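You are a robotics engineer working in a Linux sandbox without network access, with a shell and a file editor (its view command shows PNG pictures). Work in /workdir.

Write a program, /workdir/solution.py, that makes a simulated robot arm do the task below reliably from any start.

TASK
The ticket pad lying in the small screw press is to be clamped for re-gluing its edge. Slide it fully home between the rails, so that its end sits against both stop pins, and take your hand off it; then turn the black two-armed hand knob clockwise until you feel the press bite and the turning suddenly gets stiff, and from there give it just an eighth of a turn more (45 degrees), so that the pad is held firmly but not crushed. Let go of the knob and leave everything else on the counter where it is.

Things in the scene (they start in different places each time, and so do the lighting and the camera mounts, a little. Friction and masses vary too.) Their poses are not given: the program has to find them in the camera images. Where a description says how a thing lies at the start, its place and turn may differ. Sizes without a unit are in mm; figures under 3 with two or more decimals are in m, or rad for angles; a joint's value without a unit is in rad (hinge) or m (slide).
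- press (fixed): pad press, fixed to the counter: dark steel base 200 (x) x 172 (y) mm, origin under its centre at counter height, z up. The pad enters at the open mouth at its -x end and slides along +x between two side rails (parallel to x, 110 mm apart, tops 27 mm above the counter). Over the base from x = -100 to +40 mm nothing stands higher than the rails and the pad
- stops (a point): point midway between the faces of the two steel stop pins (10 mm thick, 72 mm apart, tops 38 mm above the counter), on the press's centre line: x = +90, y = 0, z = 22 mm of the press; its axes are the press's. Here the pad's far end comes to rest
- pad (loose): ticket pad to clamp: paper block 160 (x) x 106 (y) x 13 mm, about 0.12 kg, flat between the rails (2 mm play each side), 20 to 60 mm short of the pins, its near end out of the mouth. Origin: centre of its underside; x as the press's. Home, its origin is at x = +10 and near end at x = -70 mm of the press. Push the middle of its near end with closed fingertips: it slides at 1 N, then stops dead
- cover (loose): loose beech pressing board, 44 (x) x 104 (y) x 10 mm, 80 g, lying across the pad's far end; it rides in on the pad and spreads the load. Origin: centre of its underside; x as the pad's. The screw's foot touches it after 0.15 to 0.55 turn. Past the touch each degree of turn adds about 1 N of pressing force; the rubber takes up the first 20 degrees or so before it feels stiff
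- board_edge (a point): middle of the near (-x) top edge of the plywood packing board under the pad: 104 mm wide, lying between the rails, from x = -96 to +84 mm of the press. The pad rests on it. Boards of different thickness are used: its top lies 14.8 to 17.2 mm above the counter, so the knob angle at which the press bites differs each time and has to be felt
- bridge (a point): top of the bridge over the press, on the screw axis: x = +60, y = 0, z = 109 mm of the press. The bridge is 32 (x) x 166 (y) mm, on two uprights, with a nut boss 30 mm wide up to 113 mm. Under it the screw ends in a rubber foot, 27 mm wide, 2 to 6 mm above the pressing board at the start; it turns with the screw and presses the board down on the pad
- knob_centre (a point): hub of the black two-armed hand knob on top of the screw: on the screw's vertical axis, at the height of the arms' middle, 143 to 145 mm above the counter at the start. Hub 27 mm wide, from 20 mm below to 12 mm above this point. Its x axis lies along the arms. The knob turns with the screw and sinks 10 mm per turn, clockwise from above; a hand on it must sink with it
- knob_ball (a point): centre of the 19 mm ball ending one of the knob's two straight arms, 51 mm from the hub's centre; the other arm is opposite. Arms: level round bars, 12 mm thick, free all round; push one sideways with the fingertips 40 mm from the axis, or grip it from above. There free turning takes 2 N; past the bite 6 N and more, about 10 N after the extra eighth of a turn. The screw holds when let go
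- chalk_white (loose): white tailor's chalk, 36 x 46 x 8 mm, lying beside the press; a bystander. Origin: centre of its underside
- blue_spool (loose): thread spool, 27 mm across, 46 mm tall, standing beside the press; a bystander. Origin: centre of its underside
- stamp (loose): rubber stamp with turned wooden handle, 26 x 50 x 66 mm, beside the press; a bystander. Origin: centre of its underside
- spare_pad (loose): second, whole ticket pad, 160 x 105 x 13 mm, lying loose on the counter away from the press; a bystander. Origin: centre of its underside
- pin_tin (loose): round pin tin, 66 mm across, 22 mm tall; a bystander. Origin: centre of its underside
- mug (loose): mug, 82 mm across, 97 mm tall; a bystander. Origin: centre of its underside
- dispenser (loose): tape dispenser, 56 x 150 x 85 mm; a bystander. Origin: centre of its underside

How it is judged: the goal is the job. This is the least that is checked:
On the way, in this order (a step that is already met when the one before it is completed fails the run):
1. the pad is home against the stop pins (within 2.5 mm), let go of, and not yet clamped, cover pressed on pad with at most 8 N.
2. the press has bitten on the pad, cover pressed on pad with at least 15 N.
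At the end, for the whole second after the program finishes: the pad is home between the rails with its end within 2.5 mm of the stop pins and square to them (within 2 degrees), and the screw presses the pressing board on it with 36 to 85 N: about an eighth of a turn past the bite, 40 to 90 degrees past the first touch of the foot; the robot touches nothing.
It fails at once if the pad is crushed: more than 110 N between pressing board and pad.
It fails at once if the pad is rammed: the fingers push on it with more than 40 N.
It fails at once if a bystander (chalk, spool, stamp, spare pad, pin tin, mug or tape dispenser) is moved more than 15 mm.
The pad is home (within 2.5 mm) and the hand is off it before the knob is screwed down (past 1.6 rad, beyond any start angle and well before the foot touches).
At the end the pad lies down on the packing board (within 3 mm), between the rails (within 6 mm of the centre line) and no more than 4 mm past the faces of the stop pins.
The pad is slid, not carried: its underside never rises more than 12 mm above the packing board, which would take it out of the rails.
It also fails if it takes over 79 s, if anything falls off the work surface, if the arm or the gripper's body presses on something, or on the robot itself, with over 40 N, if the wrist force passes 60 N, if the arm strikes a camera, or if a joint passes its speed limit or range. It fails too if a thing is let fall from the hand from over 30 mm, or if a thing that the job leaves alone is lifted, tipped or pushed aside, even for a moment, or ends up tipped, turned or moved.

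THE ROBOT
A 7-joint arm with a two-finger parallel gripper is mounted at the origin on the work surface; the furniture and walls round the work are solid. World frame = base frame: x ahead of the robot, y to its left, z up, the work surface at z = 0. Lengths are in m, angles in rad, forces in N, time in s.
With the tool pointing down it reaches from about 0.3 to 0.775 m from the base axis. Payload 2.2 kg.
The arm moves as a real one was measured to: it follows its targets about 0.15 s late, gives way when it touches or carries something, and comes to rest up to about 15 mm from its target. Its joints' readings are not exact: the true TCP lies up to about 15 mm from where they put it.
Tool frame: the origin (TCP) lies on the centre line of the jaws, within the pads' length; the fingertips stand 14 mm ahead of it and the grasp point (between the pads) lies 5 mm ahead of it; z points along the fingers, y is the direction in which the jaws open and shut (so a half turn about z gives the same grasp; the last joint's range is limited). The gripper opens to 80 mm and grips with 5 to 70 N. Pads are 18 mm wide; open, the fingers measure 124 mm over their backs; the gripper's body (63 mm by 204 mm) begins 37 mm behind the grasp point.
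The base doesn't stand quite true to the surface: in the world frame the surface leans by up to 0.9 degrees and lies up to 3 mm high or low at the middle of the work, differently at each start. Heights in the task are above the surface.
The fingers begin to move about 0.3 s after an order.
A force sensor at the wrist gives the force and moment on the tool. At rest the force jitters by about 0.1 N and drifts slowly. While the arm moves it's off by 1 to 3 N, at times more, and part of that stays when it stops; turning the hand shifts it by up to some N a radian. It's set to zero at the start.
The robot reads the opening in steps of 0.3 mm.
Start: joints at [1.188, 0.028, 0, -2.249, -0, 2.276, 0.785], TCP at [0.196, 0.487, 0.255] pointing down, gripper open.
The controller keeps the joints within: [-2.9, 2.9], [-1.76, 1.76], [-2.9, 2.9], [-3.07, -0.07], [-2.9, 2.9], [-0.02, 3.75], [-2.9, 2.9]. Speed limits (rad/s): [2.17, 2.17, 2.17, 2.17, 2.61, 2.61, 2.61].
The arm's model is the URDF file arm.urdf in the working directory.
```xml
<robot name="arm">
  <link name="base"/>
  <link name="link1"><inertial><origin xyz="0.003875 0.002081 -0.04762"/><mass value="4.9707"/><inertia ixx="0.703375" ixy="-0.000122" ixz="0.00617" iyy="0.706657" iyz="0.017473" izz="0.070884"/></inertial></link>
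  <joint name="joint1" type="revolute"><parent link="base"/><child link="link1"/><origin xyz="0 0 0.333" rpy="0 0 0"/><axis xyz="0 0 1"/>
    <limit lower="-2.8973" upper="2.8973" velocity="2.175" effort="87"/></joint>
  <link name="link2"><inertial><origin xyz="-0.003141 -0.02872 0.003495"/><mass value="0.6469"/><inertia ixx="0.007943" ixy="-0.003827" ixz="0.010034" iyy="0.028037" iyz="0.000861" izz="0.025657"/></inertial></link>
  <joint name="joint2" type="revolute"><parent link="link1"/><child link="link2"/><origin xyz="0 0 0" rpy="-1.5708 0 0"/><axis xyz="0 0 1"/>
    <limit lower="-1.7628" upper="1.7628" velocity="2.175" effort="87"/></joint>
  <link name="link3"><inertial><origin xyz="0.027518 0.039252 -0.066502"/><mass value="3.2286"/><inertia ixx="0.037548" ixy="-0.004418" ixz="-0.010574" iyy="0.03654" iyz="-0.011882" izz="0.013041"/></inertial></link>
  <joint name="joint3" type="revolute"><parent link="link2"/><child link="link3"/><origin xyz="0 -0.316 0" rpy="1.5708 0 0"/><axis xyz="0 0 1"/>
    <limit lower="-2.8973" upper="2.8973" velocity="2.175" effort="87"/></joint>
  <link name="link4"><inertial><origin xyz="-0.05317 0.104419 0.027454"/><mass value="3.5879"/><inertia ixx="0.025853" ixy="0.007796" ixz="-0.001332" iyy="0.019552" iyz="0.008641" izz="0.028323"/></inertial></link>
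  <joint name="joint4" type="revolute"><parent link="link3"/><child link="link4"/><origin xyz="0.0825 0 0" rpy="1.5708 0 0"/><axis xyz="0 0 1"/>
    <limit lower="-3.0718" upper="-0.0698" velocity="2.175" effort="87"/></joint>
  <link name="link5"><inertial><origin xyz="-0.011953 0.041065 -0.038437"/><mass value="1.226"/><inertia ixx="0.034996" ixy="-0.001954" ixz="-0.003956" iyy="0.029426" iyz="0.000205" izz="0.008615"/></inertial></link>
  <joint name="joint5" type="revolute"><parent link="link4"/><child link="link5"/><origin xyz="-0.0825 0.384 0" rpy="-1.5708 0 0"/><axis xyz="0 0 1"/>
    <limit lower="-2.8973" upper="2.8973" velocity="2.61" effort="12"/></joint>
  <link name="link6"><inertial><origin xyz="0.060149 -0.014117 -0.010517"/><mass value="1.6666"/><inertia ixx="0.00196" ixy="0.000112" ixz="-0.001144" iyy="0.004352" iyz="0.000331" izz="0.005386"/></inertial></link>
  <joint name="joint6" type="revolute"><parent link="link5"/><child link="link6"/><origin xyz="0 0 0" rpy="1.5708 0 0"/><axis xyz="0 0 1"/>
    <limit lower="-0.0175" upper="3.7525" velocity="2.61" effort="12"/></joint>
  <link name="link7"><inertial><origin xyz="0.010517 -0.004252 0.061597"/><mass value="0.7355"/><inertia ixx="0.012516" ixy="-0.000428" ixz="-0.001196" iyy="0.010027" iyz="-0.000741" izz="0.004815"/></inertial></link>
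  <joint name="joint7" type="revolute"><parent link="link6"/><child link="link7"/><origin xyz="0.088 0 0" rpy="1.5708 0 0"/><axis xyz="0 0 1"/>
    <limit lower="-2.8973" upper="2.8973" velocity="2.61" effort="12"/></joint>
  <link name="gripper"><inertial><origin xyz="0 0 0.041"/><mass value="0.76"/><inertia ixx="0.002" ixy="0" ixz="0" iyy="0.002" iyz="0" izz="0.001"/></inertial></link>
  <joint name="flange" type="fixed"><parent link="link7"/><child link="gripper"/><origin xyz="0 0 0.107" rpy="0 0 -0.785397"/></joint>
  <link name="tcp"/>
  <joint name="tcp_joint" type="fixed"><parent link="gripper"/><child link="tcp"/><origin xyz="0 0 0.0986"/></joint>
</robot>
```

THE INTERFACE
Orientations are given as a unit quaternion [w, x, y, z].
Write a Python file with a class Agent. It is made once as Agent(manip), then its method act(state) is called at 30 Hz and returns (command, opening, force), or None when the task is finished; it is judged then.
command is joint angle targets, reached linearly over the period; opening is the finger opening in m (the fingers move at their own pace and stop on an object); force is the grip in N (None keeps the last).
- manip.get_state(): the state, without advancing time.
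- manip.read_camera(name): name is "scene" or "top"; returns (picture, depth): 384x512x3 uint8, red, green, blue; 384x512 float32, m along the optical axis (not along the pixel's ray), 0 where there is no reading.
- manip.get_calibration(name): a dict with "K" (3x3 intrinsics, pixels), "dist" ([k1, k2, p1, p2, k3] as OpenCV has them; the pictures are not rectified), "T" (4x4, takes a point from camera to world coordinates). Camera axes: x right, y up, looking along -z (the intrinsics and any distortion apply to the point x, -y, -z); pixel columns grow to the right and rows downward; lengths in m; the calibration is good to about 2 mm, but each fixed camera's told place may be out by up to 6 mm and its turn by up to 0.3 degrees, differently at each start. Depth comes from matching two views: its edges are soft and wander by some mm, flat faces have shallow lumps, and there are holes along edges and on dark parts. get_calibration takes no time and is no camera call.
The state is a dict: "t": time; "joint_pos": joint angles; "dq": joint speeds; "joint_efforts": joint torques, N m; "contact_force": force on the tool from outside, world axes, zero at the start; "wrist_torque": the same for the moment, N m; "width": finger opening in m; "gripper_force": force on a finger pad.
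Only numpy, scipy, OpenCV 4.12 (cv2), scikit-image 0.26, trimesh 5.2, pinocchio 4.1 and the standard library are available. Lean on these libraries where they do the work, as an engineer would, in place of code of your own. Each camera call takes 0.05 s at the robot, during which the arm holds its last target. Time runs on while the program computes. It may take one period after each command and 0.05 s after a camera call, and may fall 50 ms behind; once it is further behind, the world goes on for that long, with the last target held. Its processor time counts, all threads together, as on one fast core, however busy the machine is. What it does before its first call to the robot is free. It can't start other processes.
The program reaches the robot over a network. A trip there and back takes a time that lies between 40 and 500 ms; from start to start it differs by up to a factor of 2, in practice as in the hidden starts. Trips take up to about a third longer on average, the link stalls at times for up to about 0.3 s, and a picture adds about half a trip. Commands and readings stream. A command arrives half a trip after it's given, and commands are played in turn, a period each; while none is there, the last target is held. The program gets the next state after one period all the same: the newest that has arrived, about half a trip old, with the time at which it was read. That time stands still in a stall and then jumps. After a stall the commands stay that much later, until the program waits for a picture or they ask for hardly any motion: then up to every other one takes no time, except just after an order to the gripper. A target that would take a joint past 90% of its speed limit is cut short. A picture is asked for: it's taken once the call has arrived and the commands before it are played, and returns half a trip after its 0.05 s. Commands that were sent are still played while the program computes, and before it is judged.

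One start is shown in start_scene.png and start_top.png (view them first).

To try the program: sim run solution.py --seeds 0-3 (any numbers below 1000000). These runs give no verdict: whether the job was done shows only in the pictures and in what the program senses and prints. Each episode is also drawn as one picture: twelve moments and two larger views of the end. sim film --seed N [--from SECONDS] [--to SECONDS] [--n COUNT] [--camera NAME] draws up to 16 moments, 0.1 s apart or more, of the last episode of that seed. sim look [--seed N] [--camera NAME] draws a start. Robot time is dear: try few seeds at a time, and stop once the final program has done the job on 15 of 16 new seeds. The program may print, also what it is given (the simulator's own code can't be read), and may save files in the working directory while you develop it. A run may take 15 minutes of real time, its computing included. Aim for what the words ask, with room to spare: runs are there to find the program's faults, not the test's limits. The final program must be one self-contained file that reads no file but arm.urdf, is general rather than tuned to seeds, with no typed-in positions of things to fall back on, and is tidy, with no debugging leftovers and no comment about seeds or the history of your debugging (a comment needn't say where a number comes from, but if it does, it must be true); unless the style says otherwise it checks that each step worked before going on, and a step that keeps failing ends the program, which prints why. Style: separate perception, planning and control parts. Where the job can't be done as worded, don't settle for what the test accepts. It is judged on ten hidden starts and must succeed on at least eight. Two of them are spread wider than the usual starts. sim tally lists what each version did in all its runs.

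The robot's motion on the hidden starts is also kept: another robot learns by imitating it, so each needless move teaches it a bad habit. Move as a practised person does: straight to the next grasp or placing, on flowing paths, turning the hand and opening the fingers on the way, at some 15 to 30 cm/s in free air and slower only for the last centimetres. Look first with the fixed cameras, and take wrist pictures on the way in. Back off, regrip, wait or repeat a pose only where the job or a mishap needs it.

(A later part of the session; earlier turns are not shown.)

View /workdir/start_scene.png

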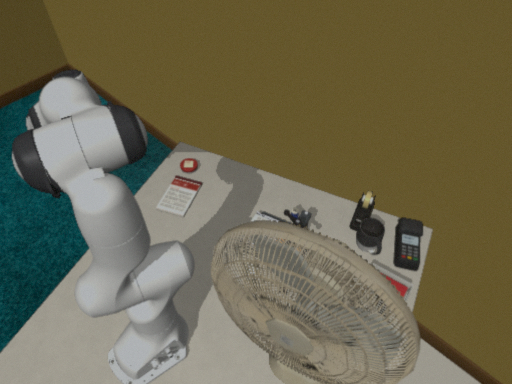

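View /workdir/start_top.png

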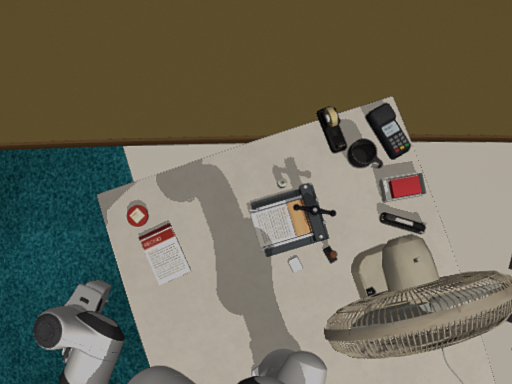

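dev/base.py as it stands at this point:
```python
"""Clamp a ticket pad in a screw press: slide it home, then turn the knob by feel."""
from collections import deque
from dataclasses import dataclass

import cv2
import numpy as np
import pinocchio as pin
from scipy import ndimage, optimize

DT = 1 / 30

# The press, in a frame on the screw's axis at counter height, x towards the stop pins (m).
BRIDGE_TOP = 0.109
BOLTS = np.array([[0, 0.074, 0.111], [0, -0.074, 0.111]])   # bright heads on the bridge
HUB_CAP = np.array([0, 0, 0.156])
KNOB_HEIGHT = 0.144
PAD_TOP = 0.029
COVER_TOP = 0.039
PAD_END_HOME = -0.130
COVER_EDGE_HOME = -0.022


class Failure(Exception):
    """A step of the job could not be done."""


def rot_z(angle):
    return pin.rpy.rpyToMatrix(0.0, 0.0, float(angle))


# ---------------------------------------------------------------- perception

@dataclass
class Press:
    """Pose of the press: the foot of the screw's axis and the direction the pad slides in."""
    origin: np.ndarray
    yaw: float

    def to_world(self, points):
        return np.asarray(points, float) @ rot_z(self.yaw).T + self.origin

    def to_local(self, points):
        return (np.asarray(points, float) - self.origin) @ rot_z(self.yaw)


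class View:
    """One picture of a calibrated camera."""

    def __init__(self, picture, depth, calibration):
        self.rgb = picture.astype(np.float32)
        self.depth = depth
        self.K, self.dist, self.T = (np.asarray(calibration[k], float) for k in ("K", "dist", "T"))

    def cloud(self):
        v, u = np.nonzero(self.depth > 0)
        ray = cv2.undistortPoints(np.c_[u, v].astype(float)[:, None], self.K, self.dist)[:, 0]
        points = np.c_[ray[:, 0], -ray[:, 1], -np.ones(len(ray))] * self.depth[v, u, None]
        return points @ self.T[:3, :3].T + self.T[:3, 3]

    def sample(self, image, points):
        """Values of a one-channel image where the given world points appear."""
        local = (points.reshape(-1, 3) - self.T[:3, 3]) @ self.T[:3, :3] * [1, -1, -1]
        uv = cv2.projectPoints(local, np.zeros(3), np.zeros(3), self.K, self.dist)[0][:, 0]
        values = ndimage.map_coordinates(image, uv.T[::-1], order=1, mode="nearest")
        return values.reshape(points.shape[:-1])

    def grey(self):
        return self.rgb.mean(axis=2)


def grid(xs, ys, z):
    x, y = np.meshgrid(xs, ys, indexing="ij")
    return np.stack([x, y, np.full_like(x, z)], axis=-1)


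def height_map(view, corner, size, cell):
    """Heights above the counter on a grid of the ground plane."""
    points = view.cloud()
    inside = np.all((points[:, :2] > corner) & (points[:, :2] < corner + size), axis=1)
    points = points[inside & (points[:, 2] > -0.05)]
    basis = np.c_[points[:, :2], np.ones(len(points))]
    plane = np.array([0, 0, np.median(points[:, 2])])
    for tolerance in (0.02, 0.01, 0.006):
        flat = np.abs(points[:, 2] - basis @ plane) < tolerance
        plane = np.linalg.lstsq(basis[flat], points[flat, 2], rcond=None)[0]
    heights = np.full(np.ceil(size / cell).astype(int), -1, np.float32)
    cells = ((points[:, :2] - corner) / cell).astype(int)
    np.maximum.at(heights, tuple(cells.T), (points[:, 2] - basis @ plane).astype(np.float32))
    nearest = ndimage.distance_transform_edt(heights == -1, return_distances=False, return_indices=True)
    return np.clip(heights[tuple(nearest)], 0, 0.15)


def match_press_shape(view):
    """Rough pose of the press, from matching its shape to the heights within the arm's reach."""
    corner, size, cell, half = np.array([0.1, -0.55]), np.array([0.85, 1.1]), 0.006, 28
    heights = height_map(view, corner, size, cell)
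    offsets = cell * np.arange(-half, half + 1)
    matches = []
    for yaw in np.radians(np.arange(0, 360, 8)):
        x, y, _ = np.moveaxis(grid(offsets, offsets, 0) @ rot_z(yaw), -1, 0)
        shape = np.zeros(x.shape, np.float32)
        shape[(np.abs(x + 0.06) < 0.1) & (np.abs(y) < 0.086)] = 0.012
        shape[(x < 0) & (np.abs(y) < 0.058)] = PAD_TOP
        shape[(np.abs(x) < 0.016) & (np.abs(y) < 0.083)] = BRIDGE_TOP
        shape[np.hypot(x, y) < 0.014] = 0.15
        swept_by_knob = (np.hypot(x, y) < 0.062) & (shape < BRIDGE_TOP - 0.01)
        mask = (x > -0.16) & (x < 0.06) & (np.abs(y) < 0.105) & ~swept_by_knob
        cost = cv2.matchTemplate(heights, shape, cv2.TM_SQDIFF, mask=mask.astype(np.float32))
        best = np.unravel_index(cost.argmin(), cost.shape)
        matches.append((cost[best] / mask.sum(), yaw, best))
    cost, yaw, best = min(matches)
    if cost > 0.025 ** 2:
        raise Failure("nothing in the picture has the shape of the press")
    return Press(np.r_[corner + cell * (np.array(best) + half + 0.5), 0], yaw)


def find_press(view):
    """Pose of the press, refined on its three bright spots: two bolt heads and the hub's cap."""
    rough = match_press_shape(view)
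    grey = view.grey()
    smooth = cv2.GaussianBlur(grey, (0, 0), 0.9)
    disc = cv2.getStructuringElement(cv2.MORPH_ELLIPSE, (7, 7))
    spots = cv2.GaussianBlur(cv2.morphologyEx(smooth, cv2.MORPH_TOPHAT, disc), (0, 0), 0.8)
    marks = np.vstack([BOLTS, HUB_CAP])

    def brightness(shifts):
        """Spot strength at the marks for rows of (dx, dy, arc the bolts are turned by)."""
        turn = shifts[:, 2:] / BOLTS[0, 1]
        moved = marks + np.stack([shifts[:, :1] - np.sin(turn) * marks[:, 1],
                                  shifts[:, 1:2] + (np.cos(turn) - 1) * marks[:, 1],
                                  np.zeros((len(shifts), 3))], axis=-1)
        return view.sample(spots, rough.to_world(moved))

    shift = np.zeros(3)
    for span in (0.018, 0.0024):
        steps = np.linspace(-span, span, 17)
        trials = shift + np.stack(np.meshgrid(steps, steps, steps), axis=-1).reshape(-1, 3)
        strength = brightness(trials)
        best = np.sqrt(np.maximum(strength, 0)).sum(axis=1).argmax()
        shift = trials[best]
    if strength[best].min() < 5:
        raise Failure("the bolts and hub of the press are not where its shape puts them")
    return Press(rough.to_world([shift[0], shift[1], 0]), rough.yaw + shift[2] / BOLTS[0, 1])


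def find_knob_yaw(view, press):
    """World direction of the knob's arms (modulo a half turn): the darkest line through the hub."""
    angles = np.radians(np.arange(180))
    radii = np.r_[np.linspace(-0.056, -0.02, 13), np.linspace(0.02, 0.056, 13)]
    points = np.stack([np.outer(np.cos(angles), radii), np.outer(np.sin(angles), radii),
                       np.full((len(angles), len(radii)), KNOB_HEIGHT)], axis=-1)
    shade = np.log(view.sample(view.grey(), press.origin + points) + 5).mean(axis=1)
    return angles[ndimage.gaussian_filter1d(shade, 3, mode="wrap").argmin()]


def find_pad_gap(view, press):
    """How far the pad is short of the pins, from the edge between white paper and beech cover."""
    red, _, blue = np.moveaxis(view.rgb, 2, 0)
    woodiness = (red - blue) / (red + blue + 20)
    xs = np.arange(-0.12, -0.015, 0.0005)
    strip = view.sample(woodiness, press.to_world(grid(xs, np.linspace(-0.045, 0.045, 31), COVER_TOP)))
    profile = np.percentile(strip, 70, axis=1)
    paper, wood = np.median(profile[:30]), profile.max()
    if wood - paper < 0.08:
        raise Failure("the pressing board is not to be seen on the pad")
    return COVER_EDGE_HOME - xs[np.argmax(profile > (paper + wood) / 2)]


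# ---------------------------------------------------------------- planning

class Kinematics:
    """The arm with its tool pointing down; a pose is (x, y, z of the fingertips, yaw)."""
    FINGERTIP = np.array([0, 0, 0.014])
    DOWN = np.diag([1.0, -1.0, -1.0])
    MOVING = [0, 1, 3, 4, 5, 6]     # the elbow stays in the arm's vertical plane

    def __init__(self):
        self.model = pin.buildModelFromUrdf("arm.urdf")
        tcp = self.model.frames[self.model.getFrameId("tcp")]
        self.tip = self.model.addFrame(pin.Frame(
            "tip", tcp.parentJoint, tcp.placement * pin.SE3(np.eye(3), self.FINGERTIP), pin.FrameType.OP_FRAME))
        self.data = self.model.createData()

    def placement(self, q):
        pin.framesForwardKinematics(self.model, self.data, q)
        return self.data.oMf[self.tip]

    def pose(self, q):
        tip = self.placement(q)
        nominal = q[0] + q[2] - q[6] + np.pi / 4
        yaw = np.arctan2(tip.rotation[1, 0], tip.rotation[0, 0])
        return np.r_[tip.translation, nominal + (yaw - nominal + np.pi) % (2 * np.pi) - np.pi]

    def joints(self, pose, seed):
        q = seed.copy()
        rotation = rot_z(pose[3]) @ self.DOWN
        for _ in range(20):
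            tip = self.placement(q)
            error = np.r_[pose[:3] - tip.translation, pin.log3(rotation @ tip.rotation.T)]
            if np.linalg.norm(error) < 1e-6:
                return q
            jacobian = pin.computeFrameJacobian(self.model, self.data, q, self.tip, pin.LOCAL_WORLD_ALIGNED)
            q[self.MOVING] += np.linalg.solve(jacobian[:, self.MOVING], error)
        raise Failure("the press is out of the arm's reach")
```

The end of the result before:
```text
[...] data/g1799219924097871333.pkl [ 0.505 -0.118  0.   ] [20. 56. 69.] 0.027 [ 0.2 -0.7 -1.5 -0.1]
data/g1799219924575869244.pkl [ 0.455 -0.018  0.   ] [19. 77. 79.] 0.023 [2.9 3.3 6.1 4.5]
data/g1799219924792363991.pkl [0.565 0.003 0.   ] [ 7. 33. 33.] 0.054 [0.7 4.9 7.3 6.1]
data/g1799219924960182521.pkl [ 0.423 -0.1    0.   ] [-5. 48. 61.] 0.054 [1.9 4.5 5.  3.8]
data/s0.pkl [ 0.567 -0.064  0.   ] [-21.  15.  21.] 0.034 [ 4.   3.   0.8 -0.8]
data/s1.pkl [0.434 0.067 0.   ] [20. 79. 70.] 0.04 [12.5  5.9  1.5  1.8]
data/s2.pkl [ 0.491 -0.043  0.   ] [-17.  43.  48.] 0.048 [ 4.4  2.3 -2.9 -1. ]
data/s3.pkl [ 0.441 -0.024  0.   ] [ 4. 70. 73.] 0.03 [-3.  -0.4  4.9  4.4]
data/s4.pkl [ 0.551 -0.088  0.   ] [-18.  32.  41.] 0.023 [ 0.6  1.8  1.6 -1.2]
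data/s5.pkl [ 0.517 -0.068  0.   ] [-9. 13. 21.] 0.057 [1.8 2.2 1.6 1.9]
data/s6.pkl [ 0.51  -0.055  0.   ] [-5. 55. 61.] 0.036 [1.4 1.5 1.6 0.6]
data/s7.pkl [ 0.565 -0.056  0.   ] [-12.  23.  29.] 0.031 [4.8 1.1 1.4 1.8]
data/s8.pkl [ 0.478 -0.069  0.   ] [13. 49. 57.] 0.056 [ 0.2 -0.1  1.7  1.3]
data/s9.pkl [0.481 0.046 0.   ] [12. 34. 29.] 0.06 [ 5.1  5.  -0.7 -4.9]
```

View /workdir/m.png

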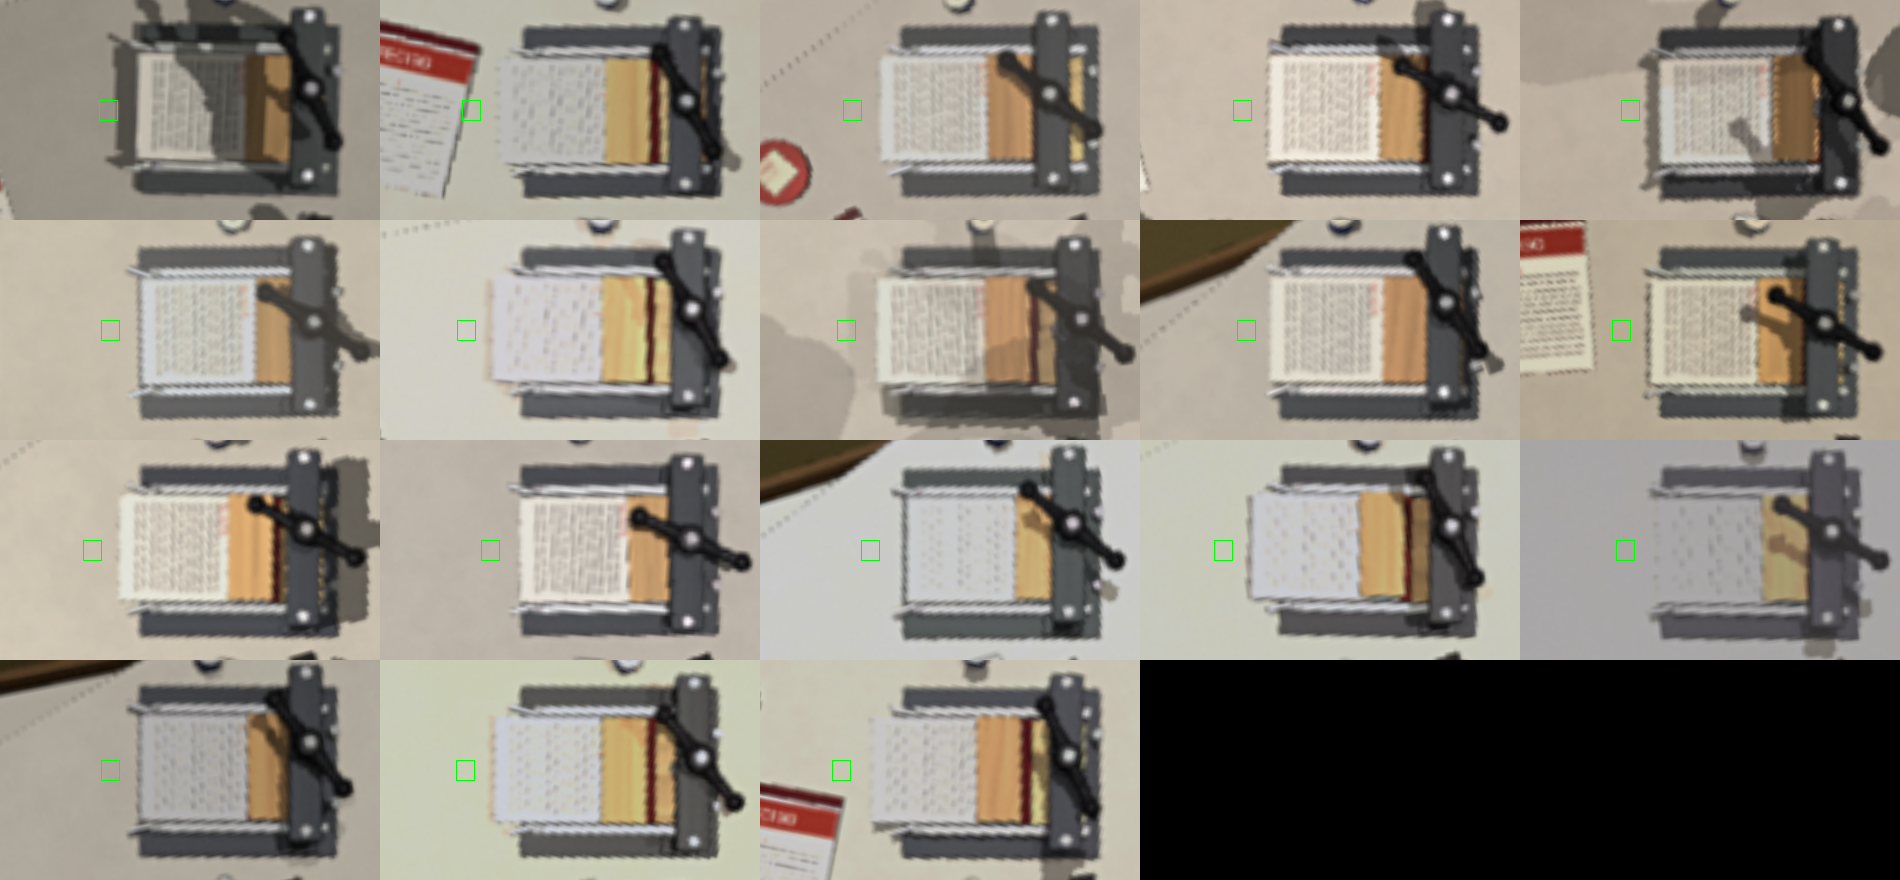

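```bash
cd /workdir; cat > solution.py <<'E'
"""Clamp a ticket pad in a screw press.

The top camera finds the press, the pad and the knob. Closed fingertips feel for the counter's
height and slide the pad to the pins. The open hand then comes down astride the knob's hub, one
finger behind each arm, and turns about the screw's axis; the wrist's moment shows the bite.
"""
from collections import deque
from dataclasses import dataclass

import cv2
import numpy as np
import pinocchio as pin
from scipy import ndimage

DT = 1 / 30
UP = np.array([0.0, 0.0, 1.0])

# The press, in a frame on the screw's axis at counter height with x towards the stop pins (m).
MOUTH = -0.160
PAD_END_HOME = -0.130
COVER_EDGE_HOME = -0.022
PAD_TOP = 0.029
COVER_TOP = 0.039
BRIDGE_TOP = 0.109
KNOB_HEIGHT = 0.144
BOLTS = np.array([[0, 0.074, 0.111], [0, -0.074, 0.111]])
HUB_CAP = np.array([0, 0, 0.156])
SINK_PER_RAD = 0.010 / (2 * np.pi)
TOUCH_TO_BITE = np.radians(20)
PAST_BITE = np.radians(45)

# The hand (m).
FINGER_HALF_WIDTH = 0.009
SENSOR_TO_TIP = 0.207
FULLY_OPEN = 0.080
TURNING_OPENING = 0.064


class Failure(Exception):
    """A step of the job could not be done."""


def rot_z(angle):
    return pin.rpy.rpyToMatrix(0.0, 0.0, float(angle))


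def wrap(angle):
    return (angle + np.pi) % (2 * np.pi) - np.pi


# ------------------------------------------------------------------------------------ perception

@dataclass
class Press:
    """Pose of the press: the foot of the screw's axis and the direction the pad slides in."""
    origin: np.ndarray
    yaw: float

    @property
    def inward(self):
        return rot_z(self.yaw)[:, 0]

    def to_world(self, points):
        return np.asarray(points, float) @ rot_z(self.yaw).T + self.origin

    def to_local(self, points):
        return (np.asarray(points, float) - self.origin) @ rot_z(self.yaw)


class View:
    """One picture from the top camera, with its calibration."""

    def __init__(self, picture, depth, calibration):
        self.K, self.dist, self.T = (np.asarray(calibration[k], float) for k in ("K", "dist", "T"))
        self.depth = depth
        red, green, blue = np.moveaxis(picture.astype(np.float32), 2, 0)
        self.grey = (red + green + blue) / 3
        self.warmth = (red - blue) / (red + blue + 20)

    def cloud(self):
        v, u = np.nonzero(self.depth > 0)
        ray = cv2.undistortPoints(np.c_[u, v].astype(float)[:, None], self.K, self.dist)[:, 0]
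        points = np.c_[ray[:, 0], -ray[:, 1], -np.ones(len(ray))] * self.depth[v, u, None]
        return points @ self.T[:3, :3].T + self.T[:3, 3]

    def sample(self, image, points):
        """Values of a one-channel image where the given world points appear."""
        local = (points.reshape(-1, 3) - self.T[:3, 3]) @ self.T[:3, :3] * [1, -1, -1]
        uv = cv2.projectPoints(local, np.zeros(3), np.zeros(3), self.K, self.dist)[0][:, 0]
        values = ndimage.map_coordinates(image, uv.T[::-1], order=1, mode="nearest")
        return values.reshape(points.shape[:-1])


def grid(xs, ys, z):
    x, y = np.meshgrid(xs, ys, indexing="ij")
    return np.stack([x, y, np.full_like(x, z)], axis=-1)


def above_counter(points, low, high):
    """The points within an xy box, with z measured from the counter's plane in that box."""
    inside = np.all((points[:, :2] > low) & (points[:, :2] < high), axis=1)
    points = points[inside & (points[:, 2] > -0.04)]
    basis = np.c_[points[:, :2], np.ones(len(points))]
    plane = np.array([0, 0, np.percentile(points[:, 2], 35)])
    for tolerance in (0.010, 0.006, 0.004):
        flat = np.abs(points[:, 2] - basis @ plane) < tolerance
        plane = np.linalg.lstsq(basis[flat], points[flat, 2], rcond=None)[0]
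    return np.c_[points[:, :2], points[:, 2] - basis @ plane]


def match_press_shape(cloud):
    """Rough pose of the press, from matching its shape to a height map of the arm's reach."""
    low, high, cell, half = np.array([0.1, -0.55]), np.array([0.95, 0.55]), 0.006, 28
    points = above_counter(cloud, low, high)
    heights = np.full(np.ceil((high - low) / cell).astype(int), -1.0)
    np.maximum.at(heights, tuple(((points[:, :2] - low) / cell).astype(int).T), points[:, 2])
    nearest = ndimage.distance_transform_edt(heights == -1, return_distances=False, return_indices=True)
    heights = np.clip(heights[tuple(nearest)], 0, HUB_CAP[2]).astype(np.float32)

    offsets = cell * np.arange(-half, half + 1)
    matches = []
    for yaw in np.radians(np.arange(0, 360, 8)):
        x, y, _ = np.moveaxis(grid(offsets, offsets, 0) @ rot_z(yaw), -1, 0)
        shape = np.zeros(x.shape, np.float32)
        shape[(x < 0.04) & (np.abs(y) < 0.086)] = 0.012
        shape[(x < 0) & (np.abs(y) < 0.058)] = PAD_TOP
        shape[(np.abs(x) < 0.016) & (np.abs(y) < 0.083)] = BRIDGE_TOP
        shape[np.hypot(x, y) < 0.014] = HUB_CAP[2]
        under_knob = (np.hypot(x, y) < 0.062) & (shape <= PAD_TOP)
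        mask = (x > MOUTH) & (x < 0.06) & (np.abs(y) < 0.105) & ~under_knob
        cost = cv2.matchTemplate(heights, shape, cv2.TM_SQDIFF, mask=mask.astype(np.float32))
        best = np.unravel_index(cost.argmin(), cost.shape)
        matches.append((cost[best] / mask.sum(), yaw, best))
    cost, yaw, best = min(matches)
    if cost > 0.025 ** 2:
        raise Failure("nothing in the picture has the shape of the press")
    return Press(np.r_[low + cell * (np.array(best) + half + 0.5), 0], yaw)


def find_press(view, cloud):
    """Pose of the press, refined on its three bright spots: two bolt heads and the hub's cap."""
    rough = match_press_shape(cloud)
    disc = cv2.getStructuringElement(cv2.MORPH_ELLIPSE, (7, 7))
    spots = cv2.morphologyEx(cv2.GaussianBlur(view.grey, (0, 0), 0.9), cv2.MORPH_TOPHAT, disc)
    spots = cv2.GaussianBlur(spots, (0, 0), 0.8)
    marks = np.vstack([BOLTS, HUB_CAP])
    radius = BOLTS[0, 1]

    shift = np.zeros(3)     # along x, along y, and the arc that the bolts are turned through
    for span in (0.018, 0.0024):
        steps = np.linspace(-span, span, 17)
        trials = shift + np.stack(np.meshgrid(steps, steps, steps), axis=-1).reshape(-1, 3)
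        turn = trials[:, 2:] / radius
        moved = np.stack([trials[:, :1] - np.sin(turn) * marks[:, 1],
                          trials[:, 1:2] + np.cos(turn) * marks[:, 1],
                          np.tile(marks[:, 2], (len(trials), 1))], axis=-1)
        strength = view.sample(spots, rough.to_world(moved))
        best = np.sqrt(np.maximum(strength, 0)).sum(axis=1).argmax()
        shift = trials[best]
    if strength[best].min() < 5:
        raise Failure("the bolts and hub of the press are not where its shape puts them")
    return Press(rough.to_world([shift[0], shift[1], 0]), rough.yaw + shift[2] / radius)


def find_knob_yaw(view, press):
    """World direction of the knob's arms, up to a half turn: the darkest line through the hub."""
    angles = np.radians(np.arange(180))
    radii = np.r_[np.linspace(-0.056, -0.02, 13), np.linspace(0.02, 0.056, 13)]
    points = np.stack([np.outer(np.cos(angles), radii), np.outer(np.sin(angles), radii),
                       np.full((len(angles), len(radii)), KNOB_HEIGHT)], axis=-1)
    shade = np.log(view.sample(view.grey, press.origin + points) + 5).mean(axis=1)
    return angles[ndimage.gaussian_filter1d(shade, 3, mode="wrap").argmin()]


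class PadGauge:
    """Reads how far the pad is short of the pins from the edge of the beech cover riding on it."""
    XS = np.arange(-0.12, COVER_EDGE_HOME + 0.0001, 0.0005)

    def __init__(self, view, press):
        """The first view, with the cover out in the open, gives the colours of paper and wood."""
        self.strip = press.to_world(grid(self.XS, np.linspace(-0.045, 0.045, 31), COVER_TOP))
        profile = self.profile(view)
        paper, wood = np.median(profile[:30]), profile.max()
        if wood - paper < 0.08:
            raise Failure("the pressing board is not to be seen on the pad")
        self.threshold = (paper + wood) / 2

    def profile(self, view):
        return np.percentile(view.sample(view.warmth, self.strip), 60, axis=1)

    def gap(self, view):
        wood = self.XS[self.profile(view) > self.threshold]
        return COVER_EDGE_HOME - wood[0] if len(wood) else 0.0


def counter_is_clear(cloud, press, x):
    """Whether the counter is bare round the point x of the press's centre line, before the mouth."""
    points = above_counter(press.to_local(cloud), [x - 0.16, -0.2], [x + 0.16, 0.2])
    patches = grid([x - 0.022, x - 0.010], [-0.018, 0, 0.018], 0).reshape(-1, 3)
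    for patch in patches:
        near = np.linalg.norm(points[:, :2] - patch[:2], axis=1) < 0.01
        if near.sum() < 5 or points[near, 2].mean() > 0.008:
            return False
    return True


class BiteDetector:
    """Finds where the foot touched: the knee between level, free turning and the rising torque."""
    WINDOW = 75             # readings
    LEVEL_RUN = np.radians(8)
    RISE_AT_BITE = 0.12     # N m above free turning

    def __init__(self):
        self.readings = deque(maxlen=self.WINDOW)
        self.bite = None

    def add(self, angle, torque):
        """Take one reading: the knob's clockwise angle and the torque that resists it."""
        if self.readings and angle < self.readings[-1][0] + np.radians(0.7):
            return
        self.readings.append((angle, torque))
        if self.bite is not None:
            return
        angles, torques = np.array(self.readings).T
        knees = np.arange(angles[0] + self.LEVEL_RUN, angle - np.radians(10), np.radians(1))
        if not len(knees):
            return
        ramps = np.maximum(angles - knees[:, None], 0)
        centred = ramps - ramps.mean(axis=1, keepdims=True)
        slopes = centred @ torques / (centred ** 2).sum(axis=1)
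        best = (slopes * (centred @ torques)).argmax()
        if slopes[best] * ramps[best, -1] > self.RISE_AT_BITE:
            self.bite = knees[best] + TOUCH_TO_BITE

    def torque(self):
        """The torque over the last few degrees."""
        return np.median([torque for _, torque in self.readings][-9:]) if self.readings else 0.0


# -------------------------------------------------------------------------------------- planning

PUSH_HEIGHT = 0.022         # fingertips above the counter: over the packing board, under the pad's top
STAND_OFF = 0.020           # between fingers and pad on coming down
HOVER_HEIGHT = 0.178
HOLD_HEIGHT = 0.132
CONTACT_LAG = np.radians(25)        # the jaws' line trails the arms by this while it drives them
USUAL_CLEARANCE = np.radians(62)    # and by one of these on coming down
LEAST_CLEARANCE = np.radians(45)
WIDE_CLEARANCE = np.radians(80)
WRIST_RANGE = 2.85


class Kinematics:
    """The arm with its tool pointing down. A pose is x, y, z of the fingertips and the hand's yaw."""
    FINGERTIP = np.array([0, 0, 0.014])
    DOWN = np.diag([1.0, -1.0, -1.0])
    MOVING = [0, 1, 3, 4, 5, 6]     # the elbow stays in the arm's vertical plane

    def __init__(self):
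        self.model = pin.buildModelFromUrdf("arm.urdf")
        tcp = self.model.frames[self.model.getFrameId("tcp")]
        placement = tcp.placement * pin.SE3(np.eye(3), self.FINGERTIP)
        self.tip = self.model.addFrame(pin.Frame("tip", tcp.parentJoint, placement, pin.FrameType.OP_FRAME))
        self.data = self.model.createData()

    def placement(self, q):
        pin.framesForwardKinematics(self.model, self.data, q)
        return self.data.oMf[self.tip]

    def pose(self, q):
        """The yaw is not wrapped: it runs on with the wrist."""
        tip = self.placement(q)
        nominal = q[0] + q[2] - q[6] + np.pi / 4
        yaw = np.arctan2(tip.rotation[1, 0], tip.rotation[0, 0])
        return np.r_[tip.translation, nominal + wrap(yaw - nominal)]

    def joints(self, pose, seed):
        q = seed.copy()
        rotation = rot_z(pose[3]) @ self.DOWN
        for _ in range(20):
            tip = self.placement(q)
            error = np.r_[pose[:3] - tip.translation, pin.log3(rotation @ tip.rotation.T)]
            if np.linalg.norm(error) < 1e-6:
                return q
            jacobian = pin.computeFrameJacobian(self.model, self.data, q, self.tip, pin.LOCAL_WORLD_ALIGNED)
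            q[self.MOVING] += np.linalg.solve(jacobian[:, self.MOVING], error)
        raise Failure("the press is out of the arm's reach")

    @staticmethod
    def yaw_range(point):
        middle = np.arctan2(point[1], point[0]) + np.pi / 4
        return middle - WRIST_RANGE, middle + WRIST_RANGE


def plan_push_yaw(press, present_yaw):
    """The nearer of the two yaws that put the hand's long side across the press."""
    return present_yaw + wrap(2 * (press.yaw - present_yaw)) / 2


def plan_push_start(gap):
    """Where on the press's centre line the fingertips come down."""
    return min(PAD_END_HOME - gap, MOUTH) - STAND_OFF - FINGER_HALF_WIDTH


@dataclass
class Hold:
    """Yaws of the hand for one hold on the knob; it turns from high to low."""
    landing: float
    contact: float
    end: float


def plan_hold(press, knob_yaw, least_clearance):
    """The hold with the most clockwise travel in the wrist.

    If the arms stand just too far round for the wrist, this is a short hold, which turns them
    only until one long hold can do the rest.
    """
    lowest, highest = Kinematics.yaw_range(press.origin)
    clearance = max(least_clearance, USUAL_CLEARANCE)
    in_line = knob_yaw + np.pi / 2
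    in_line += np.pi * np.floor((highest - least_clearance - in_line) / np.pi)
    contact = in_line + CONTACT_LAG
    to_long_hold = in_line + np.pi + clearance - highest
    end = contact - to_long_hold - np.radians(5) if to_long_hold < np.radians(55) else lowest
    return Hold(min(in_line + clearance, highest), contact, end)


# --------------------------------------------------------------------------------------- control

class Arm:
    """Moves a goal pose by smooth, overlapping strokes and a steady drift, and keeps the arm on it.

    Joint friction holds the arm some mm off its command, so a trim is added to the goal. The trim
    integrates the arm's distance from the goal's recent path, which the link's delay doesn't affect.
    """
    TRIM_GAIN = 1.5
    TRIM_LIMIT = 0.015
    TRIM_RISING = (-0.004, 0.006)       # outward from the base, up
    TRIM_SINKING = (0.004, 0.001)

    def __init__(self, kinematics, state):
        self.kinematics = kinematics
        self.q = np.array(state["joint_pos"], float)
        self.goal = kinematics.pose(self.q)
        self.path = deque([self.goal[:3].copy()], maxlen=26)
        self.strokes = []
        self.drift, self.velocity = np.zeros(4), np.zeros(4)
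        self.trim, self.applied_trim = np.zeros(3), np.zeros(3)
        self.trimmed_axes = np.ones(3)
        self.opening = 0.0
        self.wrenches = deque(maxlen=10)
        self.time = None
        self.sense(state)

    def sense(self, state):
        self.fresh = state["t"] != self.time
        self.time = state["t"]
        self.pose = self.kinematics.pose(np.asarray(state["joint_pos"], float))
        self.width = state["width"]
        if self.fresh:
            self.wrenches.append(np.r_[state["contact_force"], state["wrist_torque"]])

    def wrench(self, readings=3):
        """Force and moment on the tool: the median of the last readings."""
        return np.median(list(self.wrenches)[-readings:], axis=0)

    def destination(self):
        """Where the goal will be once the running strokes are over."""
        return self.goal + sum(np.sum(stroke, axis=0) for stroke in self.strokes)

    def stroke(self, duration, shift=(0, 0, 0), turn=0.0):
        progress = (1 - np.cos(np.linspace(0, np.pi, round(duration / DT) + 1))) / 2
        self.strokes.append(deque(np.outer(np.diff(progress), np.r_[shift, turn])))

    def stroke_to_height(self, duration, height):
        self.stroke(duration, UP * (height - self.destination()[2]))

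    def stroke_over(self, duration, point, yaw):
        """A level stroke to above the point."""
        step = np.r_[point, yaw] - self.destination()
        self.stroke(duration, [step[0], step[1], 0], step[3])

    def halt(self):
        self.strokes = []
        self.drift = np.zeros(4)

    def preset_trim(self, trim):
        outward = np.r_[self.goal[:2], 0] / np.linalg.norm(self.goal[:2])
        self.trim = trim[0] * outward + trim[1] * UP

    def update_trim(self):
        path = np.array(self.path)
        speed = np.linalg.norm(np.diff(path, axis=0), axis=1).max() / DT
        if self.fresh and speed < 0.1:
            errors = path[:max(len(path) - 5, 1)] - self.pose[:3]
            error = errors[np.linalg.norm(errors, axis=1).argmin()]
            self.trim += self.TRIM_GAIN * DT * error * self.trimmed_axes
            self.trim = np.clip(self.trim, -self.TRIM_LIMIT, self.TRIM_LIMIT)
        self.applied_trim += 0.2 * (self.trim - self.applied_trim)

    def command(self):
        self.velocity += 0.25 * (self.drift - self.velocity)
        self.goal = self.goal + self.velocity * DT + sum(stroke.popleft() for stroke in self.strokes)
        self.strokes = [stroke for stroke in self.strokes if stroke]
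        self.path.append(self.goal[:3].copy())
        self.update_trim()
        self.q = self.kinematics.joints(self.goal + np.r_[self.applied_trim, 0], self.q)
        return self.q


def ticks(seconds):
    """One item for each control period of that time."""
    return [None] * round(seconds / DT)


class Job:
    """The steps of the job. Each is a generator that yields once a control period."""
    TRIES = 3
    TOUCH_FORCE = 4.0       # N
    STOP_FORCE = 5.0
    TORQUE_LIMIT = 0.7      # N m

    def __init__(self, manip, arm):
        self.manip = manip
        self.arm = arm

    def run(self):
        self.look()
        yield from self.find_counter()
        yield from self.slide_pad_home()
        yield from self.clamp()

    def view(self):
        return View(*self.manip.read_camera("top"), self.manip.get_calibration("top"))

    def look(self):
        for tries_left in reversed(range(self.TRIES)):
            view = self.view()
            cloud = view.cloud()
            try:
                self.press = find_press(view, cloud)
                self.gauge = PadGauge(view, self.press)
                break
            except Failure:
                if not tries_left:
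                    raise
        self.knob_yaw = find_knob_yaw(view, self.press)
        self.push_start = plan_push_start(self.gauge.gap(view))
        self.mouth_clear = counter_is_clear(cloud, self.press, self.push_start)

    def feel_along(self, direction, speed, reach, force, zero):
        """Drift on until something pushes back (True) or the hand has come as far as reach (False).

        speed is a function of the distance left. The goal is never let far ahead of the hand,
        which bounds the force however late the readings come.
        """
        arm = self.arm
        for _ in ticks(10):
            if (zero - arm.wrench())[:3] @ direction > force:
                arm.halt()
                return True
            left = reach - arm.pose[:3] @ direction
            if left < 0:
                break
            lead = (arm.goal - arm.pose)[:3] @ direction
            arm.drift = np.r_[direction, 0] * speed(left) * np.clip((0.026 - lead) / 0.008, 0, 1)
            yield
        arm.halt()
        return False

    def find_counter(self):
        """Go to the pad and touch down lightly, as the joints' readings are too rough for its height.

        The touch is on the counter before the mouth or, if something lies there, on the pad itself.
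        """
        arm, press = self.arm, self.press
        spot = press.to_world([self.push_start, 0, 0] if self.mouth_clear else [PAD_END_HOME + 0.005, 0, PAD_TOP])
        self.push_yaw = plan_push_yaw(press, arm.goal[3])
        duration = np.linalg.norm(spot - arm.goal[:3]) / 0.21
        arm.stroke_over(duration, spot, self.push_yaw)
        yield from ticks(0.3)
        arm.stroke_to_height(duration, spot[2] + 0.028)
        arm.preset_trim(Arm.TRIM_SINKING)
        yield from ticks(duration - 0.1)
        if not (yield from self.feel_along(-UP, lambda left: 0.02, 0.025 - spot[2],
                                           self.TOUCH_FORCE, arm.wrench(10))):
            raise Failure("the fingertips felt nothing where the counter should be")
        height = arm.pose[2] - spot[2]
        if height > 0.021:
            raise Failure("the fingertips came down on something before the mouth of the press")
        self.counter_z = height

    def line_up(self, height):
        """Lift the fingertips over the pad and bring them down before its end."""
        arm = self.arm
        arm.preset_trim(Arm.TRIM_RISING)
        arm.stroke_to_height(0.5, self.counter_z + PAD_TOP + 0.016)
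        yield from ticks(0.25)
        arm.stroke_over(0.8, self.press.to_world([self.push_start, 0, 0]), self.push_yaw)
        yield from ticks(0.7)
        arm.preset_trim(Arm.TRIM_SINKING)
        arm.stroke_to_height(0.6, self.counter_z + height)
        yield from ticks(0.6)

    def slide_pad_home(self):
        arm, press = self.arm, self.press
        height = PUSH_HEIGHT
        if self.mouth_clear:
            arm.preset_trim(Arm.TRIM_RISING)
            arm.stroke_to_height(0.5, self.counter_z + height)
            yield from ticks(0.4)
        else:
            yield from self.line_up(height)

        home = PAD_END_HOME - FINGER_HALF_WIDTH
        reach = press.to_world([home + 0.025, 0, 0]) @ press.inward
        for _ in range(self.TRIES):
            stopped = yield from self.feel_along(press.inward, lambda left: np.clip(0.8 * left, 0.022, 0.05),
                                                 reach, self.STOP_FORCE, np.zeros(6))
            yield from ticks(0.1)
            gap = self.gauge.gap(self.view())
            yield
            felt = press.to_local(arm.pose[:3])[0]
            arm.stroke(0.5, press.inward * (felt - 0.012 - press.to_local(arm.goal[:3])[0]))
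            yield from ticks(0.3)
            if stopped and gap < 0.005:
                # The pins and the counter have now been felt, which places the press for the arm.
                self.press = Press(press.to_world([felt - home, 0, self.counter_z]), press.yaw)
                return
            # Stopped short, the fingertips caught on the packing board; if not, they passed over the pad.
            height += 0.004 if stopped else -0.008
            yield from self.line_up(height)
        raise Failure(f"the pad would not slide home: it is {gap * 1000:.0f} mm short of the pins")

    def clamp(self):
        self.detector = BiteDetector()
        self.turned = 0.0
        clearance, blocked = LEAST_CLEARANCE, 0
        while self.turned < 1.8 * np.pi:
            hold = plan_hold(self.press, self.knob_yaw - self.turned, clearance)
            if not (yield from self.take_hold(hold)):
                clearance, blocked = WIDE_CLEARANCE, blocked + 1
                if blocked < self.TRIES:
                    continue
                yield from self.let_go()
                raise Failure("the fingers keep landing on the knob")
            trouble = yield from self.turn(hold)
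            bite = self.detector.bite
            if trouble or (bite is not None and self.turned > bite + PAST_BITE - np.radians(8)):
                yield from self.let_go()
                if trouble:
                    raise Failure(trouble)
                print(f"Clamped: the press bit after {np.degrees(bite):.0f} degrees and got "
                      f"{np.degrees(self.turned - bite):.0f} more, ending at {self.detector.torque():.2f} N m.")
                return
            yield from self.ease_off()
        yield from self.let_go()
        raise Failure("the press has not bitten in nearly a whole turn")

    def take_hold(self, hold):
        """Rise, swing over the knob and come down astride its hub. False if a finger lands on it."""
        arm, press = self.arm, self.press
        hover = press.origin[2] + HOVER_HEIGHT
        depth = press.origin[2] + HOLD_HEIGHT - SINK_PER_RAD * self.turned
        from_pad = arm.goal[2] < press.origin[2] + BRIDGE_TOP
        arm.trimmed_axes = np.ones(3)
        arm.preset_trim(Arm.TRIM_RISING)
        arm.stroke_to_height(1.1 if from_pad else 0.6, hover)
        yield from ticks(0.25)
        arm.opening = FULLY_OPEN
        yield from ticks(0.3)
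        duration = max(1.2 if from_pad else 0.5, abs(hold.landing - arm.destination()[3]) / 1.3)
        arm.stroke_over(duration, press.origin, hold.landing)
        yield from ticks(duration - 0.25)
        arm.preset_trim(Arm.TRIM_SINKING)
        arm.stroke_to_height(1.1, depth)
        zero = arm.wrench(10)
        for _ in ticks(3):
            if arm.pose[2] < hover - 0.010 and (arm.wrench() - zero)[2] > self.STOP_FORCE:
                break
            if arm.pose[2] < depth + 0.006 and arm.goal[2] < depth + 0.001:
                return True
            yield
        arm.halt()
        return False

    def turn(self, hold):
        """Turn to the end of the hold or an eighth of a turn past the bite. Returns what went wrong, if anything."""
        arm, detector = self.arm, self.detector
        zero = arm.wrench(6)
        turned_before = self.turned
        arm.opening = TURNING_OPENING
        arm.trimmed_axes = UP
        trouble = None
        for _ in ticks(15):
            moment = (arm.wrench() - zero)[3:]
            driven = hold.contact - arm.pose[3]
            self.turned = turned_before + max(driven, 0)
            if arm.fresh and driven > np.radians(10):
                detector.add(self.turned, (arm.wrench(1) - zero)[5])
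            if detector.torque() > self.TORQUE_LIMIT:
                trouble = "the knob is far stiffer than it should be"
                break
            if driven > np.radians(45) and detector.torque() < 0.015:
                trouble = "the fingers do not feel the knob"
                break

            end = hold.end
            if detector.bite is not None:
                end = max(end, hold.contact - (detector.bite + PAST_BITE - turned_before) - np.radians(1.5))
            if arm.pose[3] < end + np.radians(4):
                break
            # The goal leads the hand by less than an eighth of a turn, so late readings can't overturn it.
            target = max(end, arm.pose[3] - np.radians(42))
            rate = np.clip(4 * (arm.goal[3] + arm.velocity[3] * 0.06 - target), 0, 1.0)

            # Giving way to the side force centres the hand on the screw, so that both fingers drive.
            side = np.array([-moment[1], moment[0]]) / SENSOR_TO_TIP
            size = np.linalg.norm(side)
            give = 0.0018 * side * np.clip(size - 0.6, 0, 4) / max(size, 0.6)
            arm.drift = np.r_[give, -SINK_PER_RAD * rate, -rate]
            yield
        else:
            trouble = "the knob does not turn"
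        arm.halt()
        return trouble

    def ease_off(self):
        """Turn the fingers back off the arms."""
        self.arm.trimmed_axes = np.zeros(3)
        self.arm.stroke(0.5, turn=np.radians(16))
        yield from ticks(0.25)

    def let_go(self):
        arm = self.arm
        yield from self.ease_off()
        arm.stroke_to_height(0.8, self.press.origin[2] + HOVER_HEIGHT + 0.02)
        yield from ticks(0.8)
        for _ in ticks(2):
            if arm.pose[2] > self.press.origin[2] + HOVER_HEIGHT:
                return
            yield
        raise Failure("the hand has not come clear of the knob")


class Agent:
    GRIP_FORCE = 40.0

    def __init__(self, manip):
        self.manip = manip
        self.kinematics = Kinematics()
        self.arm = None
        self.steps = None

    def act(self, state):
        if self.arm is None:
            self.arm = Arm(self.kinematics, state)
            self.steps = Job(self.manip, self.arm).run()
        else:
            self.arm.sense(state)
        try:
            next(self.steps)
            return self.arm.command(), self.arm.opening, self.GRIP_FORCE
        except StopIteration:
            return None
        except Failure as failure:
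            print(f"Stopped: {failure}.")
            return None
E
cat > dev/logtail.py <<'E'


# ---- development logging
import pickle as _pk
_A = Agent
_view = Job.view
_pics = []
def _v(self):
    r = self.manip.read_camera("top"); c = self.manip.get_calibration("top"); _pics.append((*r, c)); return View(*r, c)
Job.view = _v
_gap = PadGauge.gap
def _g(self, v):
    g = _gap(self, v); print('gap', round(g, 4), end='; '); return g
PadGauge.gap = _g
class Agent(_A):
    log = []
    def act(self, st):
        out = super().act(st)
        g = self.steps; tag = ''
        if g.gi_frame is not None:
            self.job = g.gi_frame.f_locals['self']
        while hasattr(g, 'gi_code'):
            tag = g.gi_code.co_name[:5]; g = g.gi_yieldfrom
        if not self.log: self.p0 = self.job.press
        a = self.arm
        self.log.append(dict(st, cmd=a.goal.copy(), qc=a.q.copy(), pose=a.pose.copy(), trim=a.applied_trim.copy(), tag=tag, turned=getattr(self.job, 'turned', 0)))
        if out is None:
            j = self.job; T = [l for l in self.log if l['tag'] == 'turn']
            name = 'r_%d_%d' % (self.p0.origin[0] * 1e3, self.p0.origin[1] * 1e3)
            print(name, 'clear', j.mouth_clear, 'press shift', (self.p0.to_local(j.press.origin) * 1e3).round(1), 'knob', round(np.degrees(j.knob_yaw)), 'a', round(np.degrees((j.press.yaw - j.knob_yaw) % np.pi)))
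            if T: print('land', (j.press.to_local(T[0]['pose'][:3]) * 1e3).round(1), 'end', (j.press.to_local(T[-1]['pose'][:3]) * 1e3).round(1))
            _pk.dump(dict(log=self.log, pics=_pics, p0=(self.p0.origin, self.p0.yaw), p=(j.press.origin, j.press.yaw), bite=getattr(getattr(j, 'detector', None), 'bite', None)), open('/workdir/data/%s.pkl' % name, 'wb'))
        return out
E
cat solution.py dev/logtail.py > dev/logged.py; sim run dev/logged.py --seeds 0,1,37
```

```text
seed 0: ran (17.35 s, 0.17 s of it while the program computed)
  peaks (forces smoothed over 0.04 s; joint_speed as a share of its limit): {'wrist_N': 9.39, 'joint_speed': 0.88}
  printed:
    gap 0.0345; gap 0.0; Clamped: the press bit after 143 degrees and got 43 more, ending at 0.36 N m.
    r_567_-64 clear True press shift [0.3 0.  9.9] knob 15 a 54
    land [  0.4   0.9 137.5] end [  3.1   1.4 126.1]
seed 1: ran (16.56 s, 0.17 s of it while the program computed)
  peaks (forces smoothed over 0.04 s; joint_speed as a share of its limit): {'wrist_N': 11.12, 'joint_speed': 0.89}
  printed:
    gap 0.04; gap 0.002; Clamped: the press bit after 144 degrees and got 43 more, ending at 0.35 N m.
    r_434_67 clear True press shift [7.6 0.  6. ] knob 79 a 31
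    land [ -0.5  -1.8 136.8] end [  1.9   7.4 126.2]
seed 37: ran (17.14 s, 0.18 s of it while the program computed)
  peaks (forces smoothed over 0.04 s; joint_speed as a share of its limit): {'wrist_N': 9.78, 'joint_speed': 0.89}
  printed:
    gap 0.0495; gap 0.0; Clamped: the press bit after 94 degrees and got 43 more, ending at 0.35 N m.
    r_434_70 clear False press shift [ 2.9 -0.   3.3] knob 34 a 65
    land [-1.000e-01  4.000e-01  1.373e+02] end [  1.4   1.6 127.5]
seed 0 drawn, picture: /workdir/pics/film_23_0.png
seed 1 drawn, picture: /workdir/pics/film_23_1.png
seed 37 drawn, picture: /workdir/pics/film_23_37.png
3 run
```

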